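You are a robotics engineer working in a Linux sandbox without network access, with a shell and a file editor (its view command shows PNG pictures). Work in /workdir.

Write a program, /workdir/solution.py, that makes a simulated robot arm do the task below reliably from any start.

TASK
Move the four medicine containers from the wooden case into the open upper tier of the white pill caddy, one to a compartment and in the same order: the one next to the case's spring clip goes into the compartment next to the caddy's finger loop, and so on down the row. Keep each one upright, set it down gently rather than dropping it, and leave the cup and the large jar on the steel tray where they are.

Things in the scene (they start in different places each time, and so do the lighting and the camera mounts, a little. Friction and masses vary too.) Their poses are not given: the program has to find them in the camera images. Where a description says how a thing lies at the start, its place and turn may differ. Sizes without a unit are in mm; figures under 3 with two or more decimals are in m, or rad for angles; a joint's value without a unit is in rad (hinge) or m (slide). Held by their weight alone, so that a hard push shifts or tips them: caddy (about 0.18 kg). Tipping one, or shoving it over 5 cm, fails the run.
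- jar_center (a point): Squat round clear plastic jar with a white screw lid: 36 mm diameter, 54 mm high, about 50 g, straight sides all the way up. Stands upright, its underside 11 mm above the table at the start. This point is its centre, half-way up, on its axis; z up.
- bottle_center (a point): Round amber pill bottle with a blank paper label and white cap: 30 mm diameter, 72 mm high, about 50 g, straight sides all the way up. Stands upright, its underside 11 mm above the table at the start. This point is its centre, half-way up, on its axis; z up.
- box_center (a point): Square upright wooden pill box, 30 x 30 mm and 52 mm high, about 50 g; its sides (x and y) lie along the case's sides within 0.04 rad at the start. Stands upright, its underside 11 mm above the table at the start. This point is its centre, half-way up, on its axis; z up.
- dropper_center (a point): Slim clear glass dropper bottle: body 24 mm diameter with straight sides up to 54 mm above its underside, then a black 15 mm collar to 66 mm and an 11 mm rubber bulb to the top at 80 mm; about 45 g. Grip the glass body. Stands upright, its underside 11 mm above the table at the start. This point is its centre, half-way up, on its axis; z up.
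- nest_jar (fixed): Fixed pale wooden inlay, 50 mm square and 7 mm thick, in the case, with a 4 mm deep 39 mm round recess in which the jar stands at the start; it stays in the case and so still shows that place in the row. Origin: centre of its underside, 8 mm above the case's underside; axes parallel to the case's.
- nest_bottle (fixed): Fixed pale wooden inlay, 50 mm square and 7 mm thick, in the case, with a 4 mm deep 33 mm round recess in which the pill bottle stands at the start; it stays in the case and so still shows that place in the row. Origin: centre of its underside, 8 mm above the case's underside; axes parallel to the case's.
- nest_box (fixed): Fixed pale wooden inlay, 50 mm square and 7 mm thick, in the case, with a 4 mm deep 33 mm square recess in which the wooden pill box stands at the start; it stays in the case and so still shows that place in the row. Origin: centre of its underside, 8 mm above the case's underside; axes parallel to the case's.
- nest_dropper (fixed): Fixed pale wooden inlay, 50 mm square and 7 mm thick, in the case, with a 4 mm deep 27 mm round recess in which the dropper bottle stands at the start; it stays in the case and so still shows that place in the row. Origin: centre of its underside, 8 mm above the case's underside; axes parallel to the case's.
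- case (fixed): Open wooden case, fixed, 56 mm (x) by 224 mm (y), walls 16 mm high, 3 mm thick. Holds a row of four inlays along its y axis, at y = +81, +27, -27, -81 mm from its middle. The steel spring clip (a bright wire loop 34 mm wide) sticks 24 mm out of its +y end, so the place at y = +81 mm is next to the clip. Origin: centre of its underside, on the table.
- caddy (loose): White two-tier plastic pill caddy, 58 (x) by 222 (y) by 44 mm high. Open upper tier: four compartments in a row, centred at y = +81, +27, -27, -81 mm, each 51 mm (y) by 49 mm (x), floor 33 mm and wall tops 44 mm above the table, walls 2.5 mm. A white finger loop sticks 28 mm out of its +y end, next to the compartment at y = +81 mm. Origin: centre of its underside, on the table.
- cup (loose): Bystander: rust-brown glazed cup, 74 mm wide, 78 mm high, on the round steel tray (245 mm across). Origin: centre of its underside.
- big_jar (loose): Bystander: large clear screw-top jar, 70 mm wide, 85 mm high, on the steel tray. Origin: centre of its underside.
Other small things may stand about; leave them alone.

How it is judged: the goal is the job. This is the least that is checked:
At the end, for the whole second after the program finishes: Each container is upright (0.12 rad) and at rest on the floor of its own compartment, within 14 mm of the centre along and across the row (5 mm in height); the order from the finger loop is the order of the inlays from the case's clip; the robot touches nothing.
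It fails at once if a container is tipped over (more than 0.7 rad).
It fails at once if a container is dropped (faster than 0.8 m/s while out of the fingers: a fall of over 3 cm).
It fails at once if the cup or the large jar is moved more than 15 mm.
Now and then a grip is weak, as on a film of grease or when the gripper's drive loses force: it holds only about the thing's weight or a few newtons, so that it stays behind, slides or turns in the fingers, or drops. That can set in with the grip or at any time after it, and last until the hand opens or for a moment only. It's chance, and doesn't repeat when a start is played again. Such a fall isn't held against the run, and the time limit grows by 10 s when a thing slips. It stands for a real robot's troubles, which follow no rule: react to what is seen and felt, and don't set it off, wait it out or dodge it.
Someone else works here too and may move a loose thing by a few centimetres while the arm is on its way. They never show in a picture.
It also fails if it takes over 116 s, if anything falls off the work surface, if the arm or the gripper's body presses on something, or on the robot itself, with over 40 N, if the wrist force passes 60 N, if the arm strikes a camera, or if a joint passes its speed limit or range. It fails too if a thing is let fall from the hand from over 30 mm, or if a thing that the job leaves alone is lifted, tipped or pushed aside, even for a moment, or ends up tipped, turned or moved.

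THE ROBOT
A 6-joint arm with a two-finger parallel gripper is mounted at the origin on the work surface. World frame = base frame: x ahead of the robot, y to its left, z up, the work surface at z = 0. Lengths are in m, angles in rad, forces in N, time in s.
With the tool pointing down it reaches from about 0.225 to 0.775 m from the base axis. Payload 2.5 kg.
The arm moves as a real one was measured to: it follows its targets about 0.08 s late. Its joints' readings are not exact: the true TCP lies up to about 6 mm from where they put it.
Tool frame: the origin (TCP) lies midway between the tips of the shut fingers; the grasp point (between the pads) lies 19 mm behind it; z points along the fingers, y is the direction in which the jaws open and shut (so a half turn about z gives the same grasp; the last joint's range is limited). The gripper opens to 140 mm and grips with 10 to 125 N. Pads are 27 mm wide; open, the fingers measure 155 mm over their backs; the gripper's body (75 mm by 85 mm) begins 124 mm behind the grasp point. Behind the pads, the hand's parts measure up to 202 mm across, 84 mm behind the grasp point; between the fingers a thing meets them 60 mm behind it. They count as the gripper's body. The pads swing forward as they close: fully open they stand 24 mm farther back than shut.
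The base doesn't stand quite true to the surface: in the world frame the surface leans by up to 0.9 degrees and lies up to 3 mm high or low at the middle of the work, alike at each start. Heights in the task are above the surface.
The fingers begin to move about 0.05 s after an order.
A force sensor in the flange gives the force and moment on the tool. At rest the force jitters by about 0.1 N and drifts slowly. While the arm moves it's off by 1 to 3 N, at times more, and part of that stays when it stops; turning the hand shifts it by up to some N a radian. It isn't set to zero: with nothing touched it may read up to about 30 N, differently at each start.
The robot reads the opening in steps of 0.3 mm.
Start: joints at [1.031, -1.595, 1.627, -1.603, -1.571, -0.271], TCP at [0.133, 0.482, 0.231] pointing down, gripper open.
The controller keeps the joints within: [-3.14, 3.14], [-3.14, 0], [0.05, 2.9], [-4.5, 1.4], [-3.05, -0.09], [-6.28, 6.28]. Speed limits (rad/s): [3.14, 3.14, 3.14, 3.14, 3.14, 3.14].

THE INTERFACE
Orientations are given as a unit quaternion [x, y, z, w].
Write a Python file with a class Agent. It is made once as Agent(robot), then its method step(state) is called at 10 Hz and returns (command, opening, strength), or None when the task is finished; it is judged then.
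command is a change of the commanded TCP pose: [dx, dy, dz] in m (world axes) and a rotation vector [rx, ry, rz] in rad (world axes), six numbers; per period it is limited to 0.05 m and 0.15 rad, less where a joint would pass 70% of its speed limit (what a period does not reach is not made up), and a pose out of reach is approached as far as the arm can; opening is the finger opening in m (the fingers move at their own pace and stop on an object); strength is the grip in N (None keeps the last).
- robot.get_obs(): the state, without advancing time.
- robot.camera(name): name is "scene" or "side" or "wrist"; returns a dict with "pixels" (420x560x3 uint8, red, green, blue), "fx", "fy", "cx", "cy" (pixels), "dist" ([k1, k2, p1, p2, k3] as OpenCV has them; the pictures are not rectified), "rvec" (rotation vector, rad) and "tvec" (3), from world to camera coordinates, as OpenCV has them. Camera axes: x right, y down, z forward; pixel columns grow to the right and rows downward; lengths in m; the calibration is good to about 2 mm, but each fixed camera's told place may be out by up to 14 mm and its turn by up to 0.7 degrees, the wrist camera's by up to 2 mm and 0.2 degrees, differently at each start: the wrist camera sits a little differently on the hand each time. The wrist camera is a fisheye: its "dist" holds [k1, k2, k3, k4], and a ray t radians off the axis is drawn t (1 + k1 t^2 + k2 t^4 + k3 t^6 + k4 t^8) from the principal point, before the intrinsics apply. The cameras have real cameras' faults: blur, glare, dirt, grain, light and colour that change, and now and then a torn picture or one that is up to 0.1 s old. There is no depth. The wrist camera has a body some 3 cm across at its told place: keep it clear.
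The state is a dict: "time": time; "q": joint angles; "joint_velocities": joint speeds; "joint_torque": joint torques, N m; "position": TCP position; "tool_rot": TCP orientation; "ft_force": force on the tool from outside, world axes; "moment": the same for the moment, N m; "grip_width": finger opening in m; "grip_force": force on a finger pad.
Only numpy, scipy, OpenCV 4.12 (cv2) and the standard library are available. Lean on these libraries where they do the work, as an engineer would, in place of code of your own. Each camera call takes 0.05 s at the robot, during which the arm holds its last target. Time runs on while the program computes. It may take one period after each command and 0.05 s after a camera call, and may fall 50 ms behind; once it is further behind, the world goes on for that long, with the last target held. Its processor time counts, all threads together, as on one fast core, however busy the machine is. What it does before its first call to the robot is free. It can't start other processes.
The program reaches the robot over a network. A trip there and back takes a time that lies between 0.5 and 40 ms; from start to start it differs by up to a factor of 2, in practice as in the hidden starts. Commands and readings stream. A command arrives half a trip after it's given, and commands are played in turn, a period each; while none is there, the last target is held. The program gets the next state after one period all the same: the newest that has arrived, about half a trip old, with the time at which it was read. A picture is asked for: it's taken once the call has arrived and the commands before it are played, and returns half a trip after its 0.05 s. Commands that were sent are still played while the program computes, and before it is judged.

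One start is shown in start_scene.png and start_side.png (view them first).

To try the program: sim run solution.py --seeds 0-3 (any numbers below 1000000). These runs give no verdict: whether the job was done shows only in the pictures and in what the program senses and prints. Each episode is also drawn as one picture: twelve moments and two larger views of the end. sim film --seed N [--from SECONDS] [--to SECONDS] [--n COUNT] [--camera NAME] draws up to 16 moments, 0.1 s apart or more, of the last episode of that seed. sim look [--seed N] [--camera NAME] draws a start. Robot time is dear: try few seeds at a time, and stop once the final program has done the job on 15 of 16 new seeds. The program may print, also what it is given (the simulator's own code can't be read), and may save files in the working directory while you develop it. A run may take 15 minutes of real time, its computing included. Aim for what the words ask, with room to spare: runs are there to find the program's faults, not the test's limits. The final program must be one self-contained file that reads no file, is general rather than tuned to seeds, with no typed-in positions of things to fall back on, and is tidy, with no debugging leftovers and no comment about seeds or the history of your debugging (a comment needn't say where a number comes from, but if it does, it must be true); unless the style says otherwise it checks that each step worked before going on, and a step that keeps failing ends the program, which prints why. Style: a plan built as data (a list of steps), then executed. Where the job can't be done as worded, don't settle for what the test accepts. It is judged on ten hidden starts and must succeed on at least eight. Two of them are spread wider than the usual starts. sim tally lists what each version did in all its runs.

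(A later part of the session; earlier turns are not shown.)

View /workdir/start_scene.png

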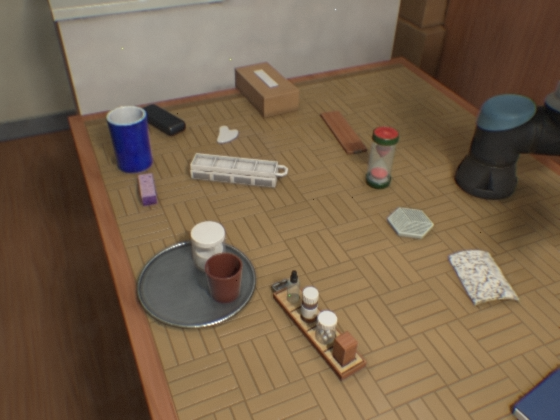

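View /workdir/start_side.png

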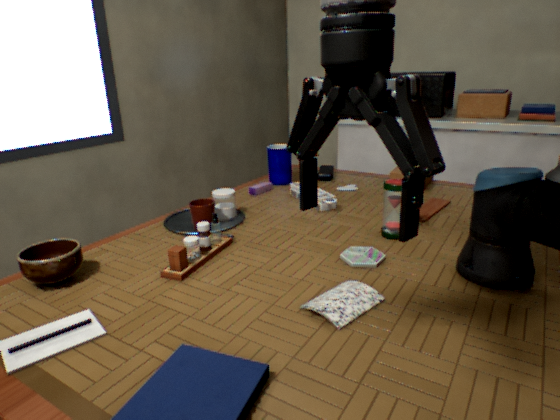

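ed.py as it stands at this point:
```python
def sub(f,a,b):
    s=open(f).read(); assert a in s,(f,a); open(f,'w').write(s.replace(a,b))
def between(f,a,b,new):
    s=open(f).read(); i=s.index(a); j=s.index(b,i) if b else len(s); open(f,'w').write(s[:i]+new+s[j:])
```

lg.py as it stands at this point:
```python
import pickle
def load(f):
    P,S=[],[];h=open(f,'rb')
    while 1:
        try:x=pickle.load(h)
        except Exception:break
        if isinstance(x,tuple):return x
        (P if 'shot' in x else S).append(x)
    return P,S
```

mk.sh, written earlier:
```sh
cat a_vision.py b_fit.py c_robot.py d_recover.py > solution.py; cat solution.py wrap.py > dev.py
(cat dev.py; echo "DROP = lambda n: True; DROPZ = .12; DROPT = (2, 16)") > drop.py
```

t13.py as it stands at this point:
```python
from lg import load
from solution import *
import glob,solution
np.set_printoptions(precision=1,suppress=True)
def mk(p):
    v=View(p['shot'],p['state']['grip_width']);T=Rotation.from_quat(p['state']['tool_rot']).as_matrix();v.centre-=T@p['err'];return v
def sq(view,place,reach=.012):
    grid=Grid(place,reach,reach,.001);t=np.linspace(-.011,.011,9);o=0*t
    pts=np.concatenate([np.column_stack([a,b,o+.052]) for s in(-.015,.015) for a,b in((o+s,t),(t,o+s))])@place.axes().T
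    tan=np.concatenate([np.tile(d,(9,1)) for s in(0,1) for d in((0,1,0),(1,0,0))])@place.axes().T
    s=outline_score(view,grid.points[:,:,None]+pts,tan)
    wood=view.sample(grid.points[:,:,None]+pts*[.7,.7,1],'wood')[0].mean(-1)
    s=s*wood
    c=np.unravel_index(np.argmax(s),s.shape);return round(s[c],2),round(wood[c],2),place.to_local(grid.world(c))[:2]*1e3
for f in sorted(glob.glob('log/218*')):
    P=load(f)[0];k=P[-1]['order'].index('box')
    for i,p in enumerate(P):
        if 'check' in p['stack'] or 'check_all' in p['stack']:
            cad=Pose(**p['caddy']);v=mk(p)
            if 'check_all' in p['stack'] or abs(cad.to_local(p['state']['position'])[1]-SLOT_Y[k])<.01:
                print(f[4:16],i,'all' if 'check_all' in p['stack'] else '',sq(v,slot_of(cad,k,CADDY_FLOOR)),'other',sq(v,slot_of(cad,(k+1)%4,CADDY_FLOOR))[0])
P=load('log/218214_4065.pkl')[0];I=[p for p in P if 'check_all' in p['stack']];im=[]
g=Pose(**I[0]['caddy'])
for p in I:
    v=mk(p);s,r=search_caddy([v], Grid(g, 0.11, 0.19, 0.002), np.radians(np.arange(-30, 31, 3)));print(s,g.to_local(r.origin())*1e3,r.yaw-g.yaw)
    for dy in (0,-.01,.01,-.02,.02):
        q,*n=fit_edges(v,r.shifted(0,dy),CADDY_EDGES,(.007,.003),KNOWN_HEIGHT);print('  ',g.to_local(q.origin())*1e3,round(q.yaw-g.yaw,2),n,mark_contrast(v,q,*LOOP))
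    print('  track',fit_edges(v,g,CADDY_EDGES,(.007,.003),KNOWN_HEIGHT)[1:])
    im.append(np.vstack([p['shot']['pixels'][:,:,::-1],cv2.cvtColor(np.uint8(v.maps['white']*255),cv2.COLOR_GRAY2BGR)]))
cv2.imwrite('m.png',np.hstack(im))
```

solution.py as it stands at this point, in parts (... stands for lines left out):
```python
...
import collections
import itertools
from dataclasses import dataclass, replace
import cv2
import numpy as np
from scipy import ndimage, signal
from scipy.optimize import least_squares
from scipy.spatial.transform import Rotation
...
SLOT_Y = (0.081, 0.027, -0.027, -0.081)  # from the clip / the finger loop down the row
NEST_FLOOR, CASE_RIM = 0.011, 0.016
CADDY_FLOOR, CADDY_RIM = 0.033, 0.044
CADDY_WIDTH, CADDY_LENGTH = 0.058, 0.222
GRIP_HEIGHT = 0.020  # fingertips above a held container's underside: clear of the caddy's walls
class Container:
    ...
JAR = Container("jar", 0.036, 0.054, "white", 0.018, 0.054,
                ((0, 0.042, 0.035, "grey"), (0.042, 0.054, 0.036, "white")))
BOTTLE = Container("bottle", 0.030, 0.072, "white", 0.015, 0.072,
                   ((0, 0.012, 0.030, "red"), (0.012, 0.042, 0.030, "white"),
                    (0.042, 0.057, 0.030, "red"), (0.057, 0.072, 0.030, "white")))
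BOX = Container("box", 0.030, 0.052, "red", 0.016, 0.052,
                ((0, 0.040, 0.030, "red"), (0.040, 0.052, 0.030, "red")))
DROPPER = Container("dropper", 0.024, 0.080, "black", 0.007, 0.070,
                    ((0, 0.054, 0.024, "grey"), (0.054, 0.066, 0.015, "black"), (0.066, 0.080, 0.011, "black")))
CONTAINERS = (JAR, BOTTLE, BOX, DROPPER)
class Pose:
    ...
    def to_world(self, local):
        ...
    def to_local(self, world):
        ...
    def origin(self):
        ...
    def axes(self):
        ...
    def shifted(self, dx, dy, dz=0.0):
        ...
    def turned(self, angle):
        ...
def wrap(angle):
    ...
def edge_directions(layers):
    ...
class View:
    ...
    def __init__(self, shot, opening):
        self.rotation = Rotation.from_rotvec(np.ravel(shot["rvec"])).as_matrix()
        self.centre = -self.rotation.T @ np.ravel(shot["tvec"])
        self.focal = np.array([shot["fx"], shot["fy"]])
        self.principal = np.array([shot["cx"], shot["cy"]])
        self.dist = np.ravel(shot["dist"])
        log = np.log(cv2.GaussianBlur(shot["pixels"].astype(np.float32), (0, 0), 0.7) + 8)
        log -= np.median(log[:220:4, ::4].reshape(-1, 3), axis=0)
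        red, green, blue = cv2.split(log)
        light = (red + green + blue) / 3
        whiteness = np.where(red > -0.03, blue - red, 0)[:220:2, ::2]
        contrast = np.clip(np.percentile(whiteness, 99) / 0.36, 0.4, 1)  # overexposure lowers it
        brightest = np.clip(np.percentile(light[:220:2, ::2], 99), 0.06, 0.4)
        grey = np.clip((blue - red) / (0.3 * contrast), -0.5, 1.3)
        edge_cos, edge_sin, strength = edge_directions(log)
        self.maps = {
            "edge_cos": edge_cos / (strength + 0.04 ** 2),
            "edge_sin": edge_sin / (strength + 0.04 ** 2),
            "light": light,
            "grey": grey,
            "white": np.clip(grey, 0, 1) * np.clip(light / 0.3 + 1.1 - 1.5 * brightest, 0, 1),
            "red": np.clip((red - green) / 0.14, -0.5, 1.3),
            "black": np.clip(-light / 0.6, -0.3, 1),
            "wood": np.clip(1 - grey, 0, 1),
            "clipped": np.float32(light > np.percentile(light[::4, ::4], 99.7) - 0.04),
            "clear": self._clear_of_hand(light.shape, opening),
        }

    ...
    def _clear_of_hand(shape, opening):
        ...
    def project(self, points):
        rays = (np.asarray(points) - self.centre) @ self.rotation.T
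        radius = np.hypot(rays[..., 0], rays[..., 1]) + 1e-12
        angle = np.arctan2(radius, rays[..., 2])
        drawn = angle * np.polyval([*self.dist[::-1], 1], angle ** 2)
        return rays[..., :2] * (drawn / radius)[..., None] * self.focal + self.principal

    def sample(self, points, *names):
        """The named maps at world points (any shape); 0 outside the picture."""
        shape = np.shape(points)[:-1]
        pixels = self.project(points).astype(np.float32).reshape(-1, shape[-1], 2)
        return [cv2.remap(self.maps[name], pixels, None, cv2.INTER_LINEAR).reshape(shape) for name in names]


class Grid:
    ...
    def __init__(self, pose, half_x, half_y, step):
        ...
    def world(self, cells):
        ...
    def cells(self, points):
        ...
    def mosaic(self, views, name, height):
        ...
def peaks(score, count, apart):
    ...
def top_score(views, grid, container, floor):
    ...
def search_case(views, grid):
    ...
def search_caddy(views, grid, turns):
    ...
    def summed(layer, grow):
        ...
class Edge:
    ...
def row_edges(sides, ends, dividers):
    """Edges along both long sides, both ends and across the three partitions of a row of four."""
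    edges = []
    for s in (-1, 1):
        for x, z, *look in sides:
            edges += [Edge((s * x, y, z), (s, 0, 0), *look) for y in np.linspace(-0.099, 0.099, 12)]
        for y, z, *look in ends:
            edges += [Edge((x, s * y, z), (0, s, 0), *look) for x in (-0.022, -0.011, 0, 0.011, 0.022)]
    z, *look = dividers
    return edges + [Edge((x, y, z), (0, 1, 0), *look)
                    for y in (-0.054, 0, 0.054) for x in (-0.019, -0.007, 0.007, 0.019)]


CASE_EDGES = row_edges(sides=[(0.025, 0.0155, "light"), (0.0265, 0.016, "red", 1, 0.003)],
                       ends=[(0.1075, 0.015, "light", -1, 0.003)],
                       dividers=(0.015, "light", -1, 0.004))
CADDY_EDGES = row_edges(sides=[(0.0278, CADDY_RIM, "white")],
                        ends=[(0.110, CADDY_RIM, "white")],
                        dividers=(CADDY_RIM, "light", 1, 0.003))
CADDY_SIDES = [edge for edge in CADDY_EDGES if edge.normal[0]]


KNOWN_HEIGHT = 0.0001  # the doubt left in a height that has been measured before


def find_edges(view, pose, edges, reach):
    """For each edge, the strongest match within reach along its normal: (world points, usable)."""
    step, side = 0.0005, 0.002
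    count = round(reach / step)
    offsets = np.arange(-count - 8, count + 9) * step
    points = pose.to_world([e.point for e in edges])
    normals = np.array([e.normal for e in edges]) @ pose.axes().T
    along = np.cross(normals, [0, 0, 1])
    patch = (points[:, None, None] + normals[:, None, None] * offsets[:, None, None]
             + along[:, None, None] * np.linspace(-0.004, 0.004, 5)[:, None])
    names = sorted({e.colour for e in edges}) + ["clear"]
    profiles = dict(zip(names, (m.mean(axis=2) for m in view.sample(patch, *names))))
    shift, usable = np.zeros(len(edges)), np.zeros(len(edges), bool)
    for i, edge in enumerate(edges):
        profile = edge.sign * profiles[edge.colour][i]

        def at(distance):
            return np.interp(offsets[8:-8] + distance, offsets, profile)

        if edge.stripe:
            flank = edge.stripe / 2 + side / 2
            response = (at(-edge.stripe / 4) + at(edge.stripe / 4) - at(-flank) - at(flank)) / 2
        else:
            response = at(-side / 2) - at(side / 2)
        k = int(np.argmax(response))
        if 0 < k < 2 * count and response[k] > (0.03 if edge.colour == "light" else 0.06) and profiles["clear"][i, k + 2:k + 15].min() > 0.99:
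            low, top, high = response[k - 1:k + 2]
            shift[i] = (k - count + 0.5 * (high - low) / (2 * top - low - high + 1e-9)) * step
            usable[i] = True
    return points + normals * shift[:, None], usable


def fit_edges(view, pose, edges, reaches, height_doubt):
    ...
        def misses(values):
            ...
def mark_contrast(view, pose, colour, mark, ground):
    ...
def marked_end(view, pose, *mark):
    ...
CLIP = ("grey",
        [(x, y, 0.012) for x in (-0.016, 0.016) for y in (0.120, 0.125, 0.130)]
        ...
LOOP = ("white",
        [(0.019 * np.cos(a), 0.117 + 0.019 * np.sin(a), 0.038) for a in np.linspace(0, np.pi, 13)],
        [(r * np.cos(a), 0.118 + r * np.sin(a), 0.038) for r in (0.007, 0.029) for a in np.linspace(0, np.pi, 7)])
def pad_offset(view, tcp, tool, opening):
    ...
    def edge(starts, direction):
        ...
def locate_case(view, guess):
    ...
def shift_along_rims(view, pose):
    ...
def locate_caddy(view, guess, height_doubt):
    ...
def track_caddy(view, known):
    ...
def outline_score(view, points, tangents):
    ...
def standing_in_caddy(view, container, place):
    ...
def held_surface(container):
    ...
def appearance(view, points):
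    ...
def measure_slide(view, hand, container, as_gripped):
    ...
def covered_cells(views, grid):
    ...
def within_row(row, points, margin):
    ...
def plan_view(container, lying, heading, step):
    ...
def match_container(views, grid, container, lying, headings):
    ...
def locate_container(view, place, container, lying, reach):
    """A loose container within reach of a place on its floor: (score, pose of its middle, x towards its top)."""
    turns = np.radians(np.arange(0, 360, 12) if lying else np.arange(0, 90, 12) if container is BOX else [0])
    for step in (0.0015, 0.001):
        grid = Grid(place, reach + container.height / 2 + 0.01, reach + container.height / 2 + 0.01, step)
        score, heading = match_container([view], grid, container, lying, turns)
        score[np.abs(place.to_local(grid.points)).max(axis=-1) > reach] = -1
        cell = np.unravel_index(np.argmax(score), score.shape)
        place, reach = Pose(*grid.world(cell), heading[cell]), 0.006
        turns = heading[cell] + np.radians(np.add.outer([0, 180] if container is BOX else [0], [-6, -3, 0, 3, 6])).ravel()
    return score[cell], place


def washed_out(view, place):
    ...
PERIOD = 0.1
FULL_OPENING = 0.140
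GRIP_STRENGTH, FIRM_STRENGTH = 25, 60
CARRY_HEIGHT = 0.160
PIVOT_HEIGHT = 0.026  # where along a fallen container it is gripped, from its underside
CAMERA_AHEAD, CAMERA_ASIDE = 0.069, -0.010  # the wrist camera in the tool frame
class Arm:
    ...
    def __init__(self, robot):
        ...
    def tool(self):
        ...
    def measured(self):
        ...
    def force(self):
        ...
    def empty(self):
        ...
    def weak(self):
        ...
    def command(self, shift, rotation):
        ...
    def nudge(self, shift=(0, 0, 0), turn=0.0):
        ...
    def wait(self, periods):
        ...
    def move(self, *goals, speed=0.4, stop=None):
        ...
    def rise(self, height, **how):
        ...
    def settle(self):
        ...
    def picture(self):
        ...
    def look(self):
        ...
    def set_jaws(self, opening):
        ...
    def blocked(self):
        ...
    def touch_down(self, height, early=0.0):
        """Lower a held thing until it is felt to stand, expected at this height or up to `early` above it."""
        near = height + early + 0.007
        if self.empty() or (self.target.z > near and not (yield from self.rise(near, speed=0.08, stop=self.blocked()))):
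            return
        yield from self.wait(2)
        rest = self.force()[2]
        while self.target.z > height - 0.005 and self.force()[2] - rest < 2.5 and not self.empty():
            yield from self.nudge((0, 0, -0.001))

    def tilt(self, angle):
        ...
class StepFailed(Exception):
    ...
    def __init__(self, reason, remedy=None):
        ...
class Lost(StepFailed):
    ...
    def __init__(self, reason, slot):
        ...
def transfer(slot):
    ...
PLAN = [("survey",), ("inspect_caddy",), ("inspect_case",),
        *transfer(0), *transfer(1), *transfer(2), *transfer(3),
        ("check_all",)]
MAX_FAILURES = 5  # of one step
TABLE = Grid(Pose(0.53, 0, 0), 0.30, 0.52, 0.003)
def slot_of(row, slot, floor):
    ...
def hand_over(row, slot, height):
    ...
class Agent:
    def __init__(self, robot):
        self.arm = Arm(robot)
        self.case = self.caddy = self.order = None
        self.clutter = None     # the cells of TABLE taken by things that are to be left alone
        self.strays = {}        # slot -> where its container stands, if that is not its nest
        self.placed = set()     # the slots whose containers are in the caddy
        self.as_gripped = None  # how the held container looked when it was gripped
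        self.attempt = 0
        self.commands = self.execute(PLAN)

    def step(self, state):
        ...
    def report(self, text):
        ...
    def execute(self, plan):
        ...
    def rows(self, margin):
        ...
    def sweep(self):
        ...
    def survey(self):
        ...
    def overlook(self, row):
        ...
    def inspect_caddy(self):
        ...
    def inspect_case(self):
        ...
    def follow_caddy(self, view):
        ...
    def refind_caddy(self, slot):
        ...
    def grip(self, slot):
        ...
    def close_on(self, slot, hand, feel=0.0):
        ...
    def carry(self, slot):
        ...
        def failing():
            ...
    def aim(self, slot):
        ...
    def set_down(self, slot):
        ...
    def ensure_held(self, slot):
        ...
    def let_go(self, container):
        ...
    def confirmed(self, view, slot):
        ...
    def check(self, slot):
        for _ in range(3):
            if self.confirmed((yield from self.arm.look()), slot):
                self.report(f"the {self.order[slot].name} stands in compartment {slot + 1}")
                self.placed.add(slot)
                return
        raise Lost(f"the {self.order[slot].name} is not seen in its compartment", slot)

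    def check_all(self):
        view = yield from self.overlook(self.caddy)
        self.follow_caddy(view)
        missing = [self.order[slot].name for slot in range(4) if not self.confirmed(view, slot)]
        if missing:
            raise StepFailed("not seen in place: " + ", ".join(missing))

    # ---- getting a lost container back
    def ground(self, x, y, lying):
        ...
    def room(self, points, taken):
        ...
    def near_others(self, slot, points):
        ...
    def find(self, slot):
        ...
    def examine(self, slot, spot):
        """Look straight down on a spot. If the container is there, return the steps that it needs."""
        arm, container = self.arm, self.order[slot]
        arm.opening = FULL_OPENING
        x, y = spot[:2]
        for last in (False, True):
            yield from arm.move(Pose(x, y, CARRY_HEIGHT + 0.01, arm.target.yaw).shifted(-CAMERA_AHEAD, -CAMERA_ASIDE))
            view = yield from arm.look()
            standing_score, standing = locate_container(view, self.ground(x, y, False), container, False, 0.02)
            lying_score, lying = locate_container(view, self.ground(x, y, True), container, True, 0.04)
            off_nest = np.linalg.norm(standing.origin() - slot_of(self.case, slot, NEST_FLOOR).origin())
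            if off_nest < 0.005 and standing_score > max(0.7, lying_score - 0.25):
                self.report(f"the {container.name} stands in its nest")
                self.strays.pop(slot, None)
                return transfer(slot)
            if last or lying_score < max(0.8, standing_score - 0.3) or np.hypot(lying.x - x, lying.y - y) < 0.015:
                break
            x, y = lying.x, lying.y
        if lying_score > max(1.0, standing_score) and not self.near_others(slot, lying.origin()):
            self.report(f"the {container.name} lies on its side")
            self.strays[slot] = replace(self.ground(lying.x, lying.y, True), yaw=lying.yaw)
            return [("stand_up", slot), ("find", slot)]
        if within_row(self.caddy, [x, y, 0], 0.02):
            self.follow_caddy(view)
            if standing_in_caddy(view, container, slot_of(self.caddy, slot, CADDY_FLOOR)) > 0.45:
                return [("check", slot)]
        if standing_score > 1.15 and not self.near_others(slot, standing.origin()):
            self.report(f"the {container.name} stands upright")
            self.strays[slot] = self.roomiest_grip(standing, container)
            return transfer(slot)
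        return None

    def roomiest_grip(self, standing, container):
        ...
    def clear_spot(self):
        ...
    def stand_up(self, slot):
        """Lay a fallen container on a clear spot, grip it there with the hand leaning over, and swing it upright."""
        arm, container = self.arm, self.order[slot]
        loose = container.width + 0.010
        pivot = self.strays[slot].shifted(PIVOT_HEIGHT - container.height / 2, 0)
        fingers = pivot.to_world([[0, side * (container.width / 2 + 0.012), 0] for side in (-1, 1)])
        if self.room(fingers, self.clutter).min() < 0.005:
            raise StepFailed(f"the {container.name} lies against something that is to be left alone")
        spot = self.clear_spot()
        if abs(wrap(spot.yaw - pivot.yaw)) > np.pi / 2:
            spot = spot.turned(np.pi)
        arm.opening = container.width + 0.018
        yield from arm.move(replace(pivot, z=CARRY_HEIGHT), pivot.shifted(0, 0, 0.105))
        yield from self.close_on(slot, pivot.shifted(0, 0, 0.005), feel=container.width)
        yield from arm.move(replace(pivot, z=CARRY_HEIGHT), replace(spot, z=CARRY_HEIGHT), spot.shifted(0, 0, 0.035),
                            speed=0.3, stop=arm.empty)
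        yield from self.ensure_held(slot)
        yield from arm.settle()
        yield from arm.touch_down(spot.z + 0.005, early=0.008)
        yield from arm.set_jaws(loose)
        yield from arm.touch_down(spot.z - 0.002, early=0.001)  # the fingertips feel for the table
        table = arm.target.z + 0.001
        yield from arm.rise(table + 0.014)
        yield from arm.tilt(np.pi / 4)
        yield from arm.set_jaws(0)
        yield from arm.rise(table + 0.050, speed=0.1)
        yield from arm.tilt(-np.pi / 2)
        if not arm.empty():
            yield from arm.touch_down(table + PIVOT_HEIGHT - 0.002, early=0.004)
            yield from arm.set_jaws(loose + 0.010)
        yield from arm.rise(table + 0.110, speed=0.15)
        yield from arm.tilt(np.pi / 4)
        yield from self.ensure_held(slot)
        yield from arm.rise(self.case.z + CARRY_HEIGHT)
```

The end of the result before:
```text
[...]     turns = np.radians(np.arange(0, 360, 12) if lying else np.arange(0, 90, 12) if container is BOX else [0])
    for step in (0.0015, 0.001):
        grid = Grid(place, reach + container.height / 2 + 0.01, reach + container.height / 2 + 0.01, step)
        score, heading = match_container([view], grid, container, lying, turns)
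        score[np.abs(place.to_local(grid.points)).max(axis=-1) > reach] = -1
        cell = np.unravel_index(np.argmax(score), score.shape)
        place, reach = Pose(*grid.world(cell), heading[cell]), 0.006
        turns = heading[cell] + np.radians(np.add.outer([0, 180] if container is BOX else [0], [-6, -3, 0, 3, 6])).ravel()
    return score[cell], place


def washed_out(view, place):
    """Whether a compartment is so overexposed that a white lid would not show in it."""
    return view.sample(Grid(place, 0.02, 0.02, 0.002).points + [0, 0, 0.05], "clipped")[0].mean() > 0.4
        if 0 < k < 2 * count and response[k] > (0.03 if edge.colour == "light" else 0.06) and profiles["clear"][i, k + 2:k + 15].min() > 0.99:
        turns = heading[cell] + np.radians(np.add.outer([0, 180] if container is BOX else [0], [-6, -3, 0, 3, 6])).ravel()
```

```bash
cd /workdir; cp solution.py old.py; python3 - <<'E'
from ed import *
between('a_vision.py','        self.focal =','        log = np.log','''        self.intrinsics = np.array([[shot["fx"], 0, shot["cx"]], [0, shot["fy"], shot["cy"]], [0, 0, 1]])
        self.dist = np.array(shot["dist"], float)
''')
between('a_vision.py','        radius = np.hypot(rays','    def sample','''        ideal = rays[..., :2] / np.maximum(rays[..., 2:], 1e-3)
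        return cv2.fisheye.distortPoints(ideal.reshape(-1, 1, 2), self.intrinsics, self.dist).reshape(ideal.shape)

''')
sub('a_vision.py','np.float32(light > np.percentile(light[::4, ::4], 99.7) - 0.04)','np.float32(shot["pixels"].min(axis=2) >= np.percentile(shot["pixels"][::4, ::4], 99.7) - 6)')
sub('b_fit.py','''        if 0 < k < 2 * count and response[k] > (0.03 if edge.colour == "light" else 0.06) and profiles["clear"][i, k + 2:k + 15].min() > 0.99:
''','''        distinct = response[k] > (0.03 if edge.colour == "light" else 0.06)
        if distinct and 0 < k < 2 * count and profiles["clear"][i, k + 2:k + 15].min() > 0.99:
''')
sub('b_fit.py','''        turns = heading[cell] + np.radians(np.add.outer([0, 180] if container is BOX else [0], [-6, -3, 0, 3, 6])).ravel()
''','''        ends = [0, 180] if container is BOX else [0]  # only the lid's thin line tells the box's ends apart
        turns = heading[cell] + np.radians(np.add.outer(ends, [-6, -3, 0, 3, 6])).ravel()
''')
sub('b_fit.py','if edge.normal[0]]\n\n\nKNOWN','if edge.normal[0]]\nKNOWN')
sub('c_robot.py','- rest < 2.5','- rest < 3')
sub('c_robot.py',"# slot -> where its container stands, if that is not its nest","# slot -> where its container is, if that is not its nest")
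sub('d_recover.py','return [("stand_up", slot), ("find", slot)]','return [("stand_up", slot)]')
sub('d_recover.py','''        yield from arm.rise(self.case.z + CARRY_HEIGHT)
''','''        yield from arm.rise(self.case.z + CARRY_HEIGHT)
        steps = yield from self.examine(slot, spot.origin())
        if steps != transfer(slot):
            raise Lost(f"the {container.name} did not stay upright", slot)
        return steps
''')
sub('c_robot.py','''    def check_all(self):
''','''    def check_all(self):
        """One picture of the finished caddy; the hand ends well above it."""
''')
E
sh mk.sh; cat > t16.py <<'E'
from lg import load
from solution import *
import glob,old,time
C={c.name:c for c in CONTAINERS}
p=load('log/218214_4065.pkl')[0][1]
for M in(old.View,View):
    v=M(p['shot'],.14);t=time.time();x=v.project(TABLE.points);print(time.time()-t,x[100,150],x[20,20])
for f in sorted(glob.glob('log/21[89]*')):
    out=[]
    for p in load(f)[0][:45]:
        if 'check' in p['stack'] or 'check_all' in p['stack']:
            v=View(p['shot'],p['state']['grip_width']);v.centre-=Rotation.from_quat(p['state']['tool_rot']).as_matrix()@p['err'];cad=Pose(**p['caddy'])
            ks=range(4) if 'check_all' in p['stack'] else [np.argmin(abs(np.array(SLOT_Y)-cad.to_local(p['state']['position'])[1]))]
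            for k in ks:
                c=C[p['order'][k]];pl=slot_of(cad,k,CADDY_FLOOR)
                if c.top_colour=='white': out.append('%.2f%s'%(standing_in_caddy(v,c,pl),'W'*washed_out(v,pl)))
    print(f,*out)
E
python3 t16.py
```

```text
0.00518035888671875 [333.86641491 154.38476998] [526.86314671 291.71495832]
0.004651308059692383 [333.86641491 154.38476998] [526.86314671 291.71495832]
Traceback (most recent call last):
  File "/workdir/t16.py", line 16, in <module>
    if c.top_colour=='white': out.append('%.2f%s'%(standing_in_caddy(v,c,pl),'W'*washed_out(v,pl)))
                                                                             ~~~^~~~~~~~~~~~~~~~~
TypeError: can't multiply sequence by non-int of type 'numpy.bool'
```

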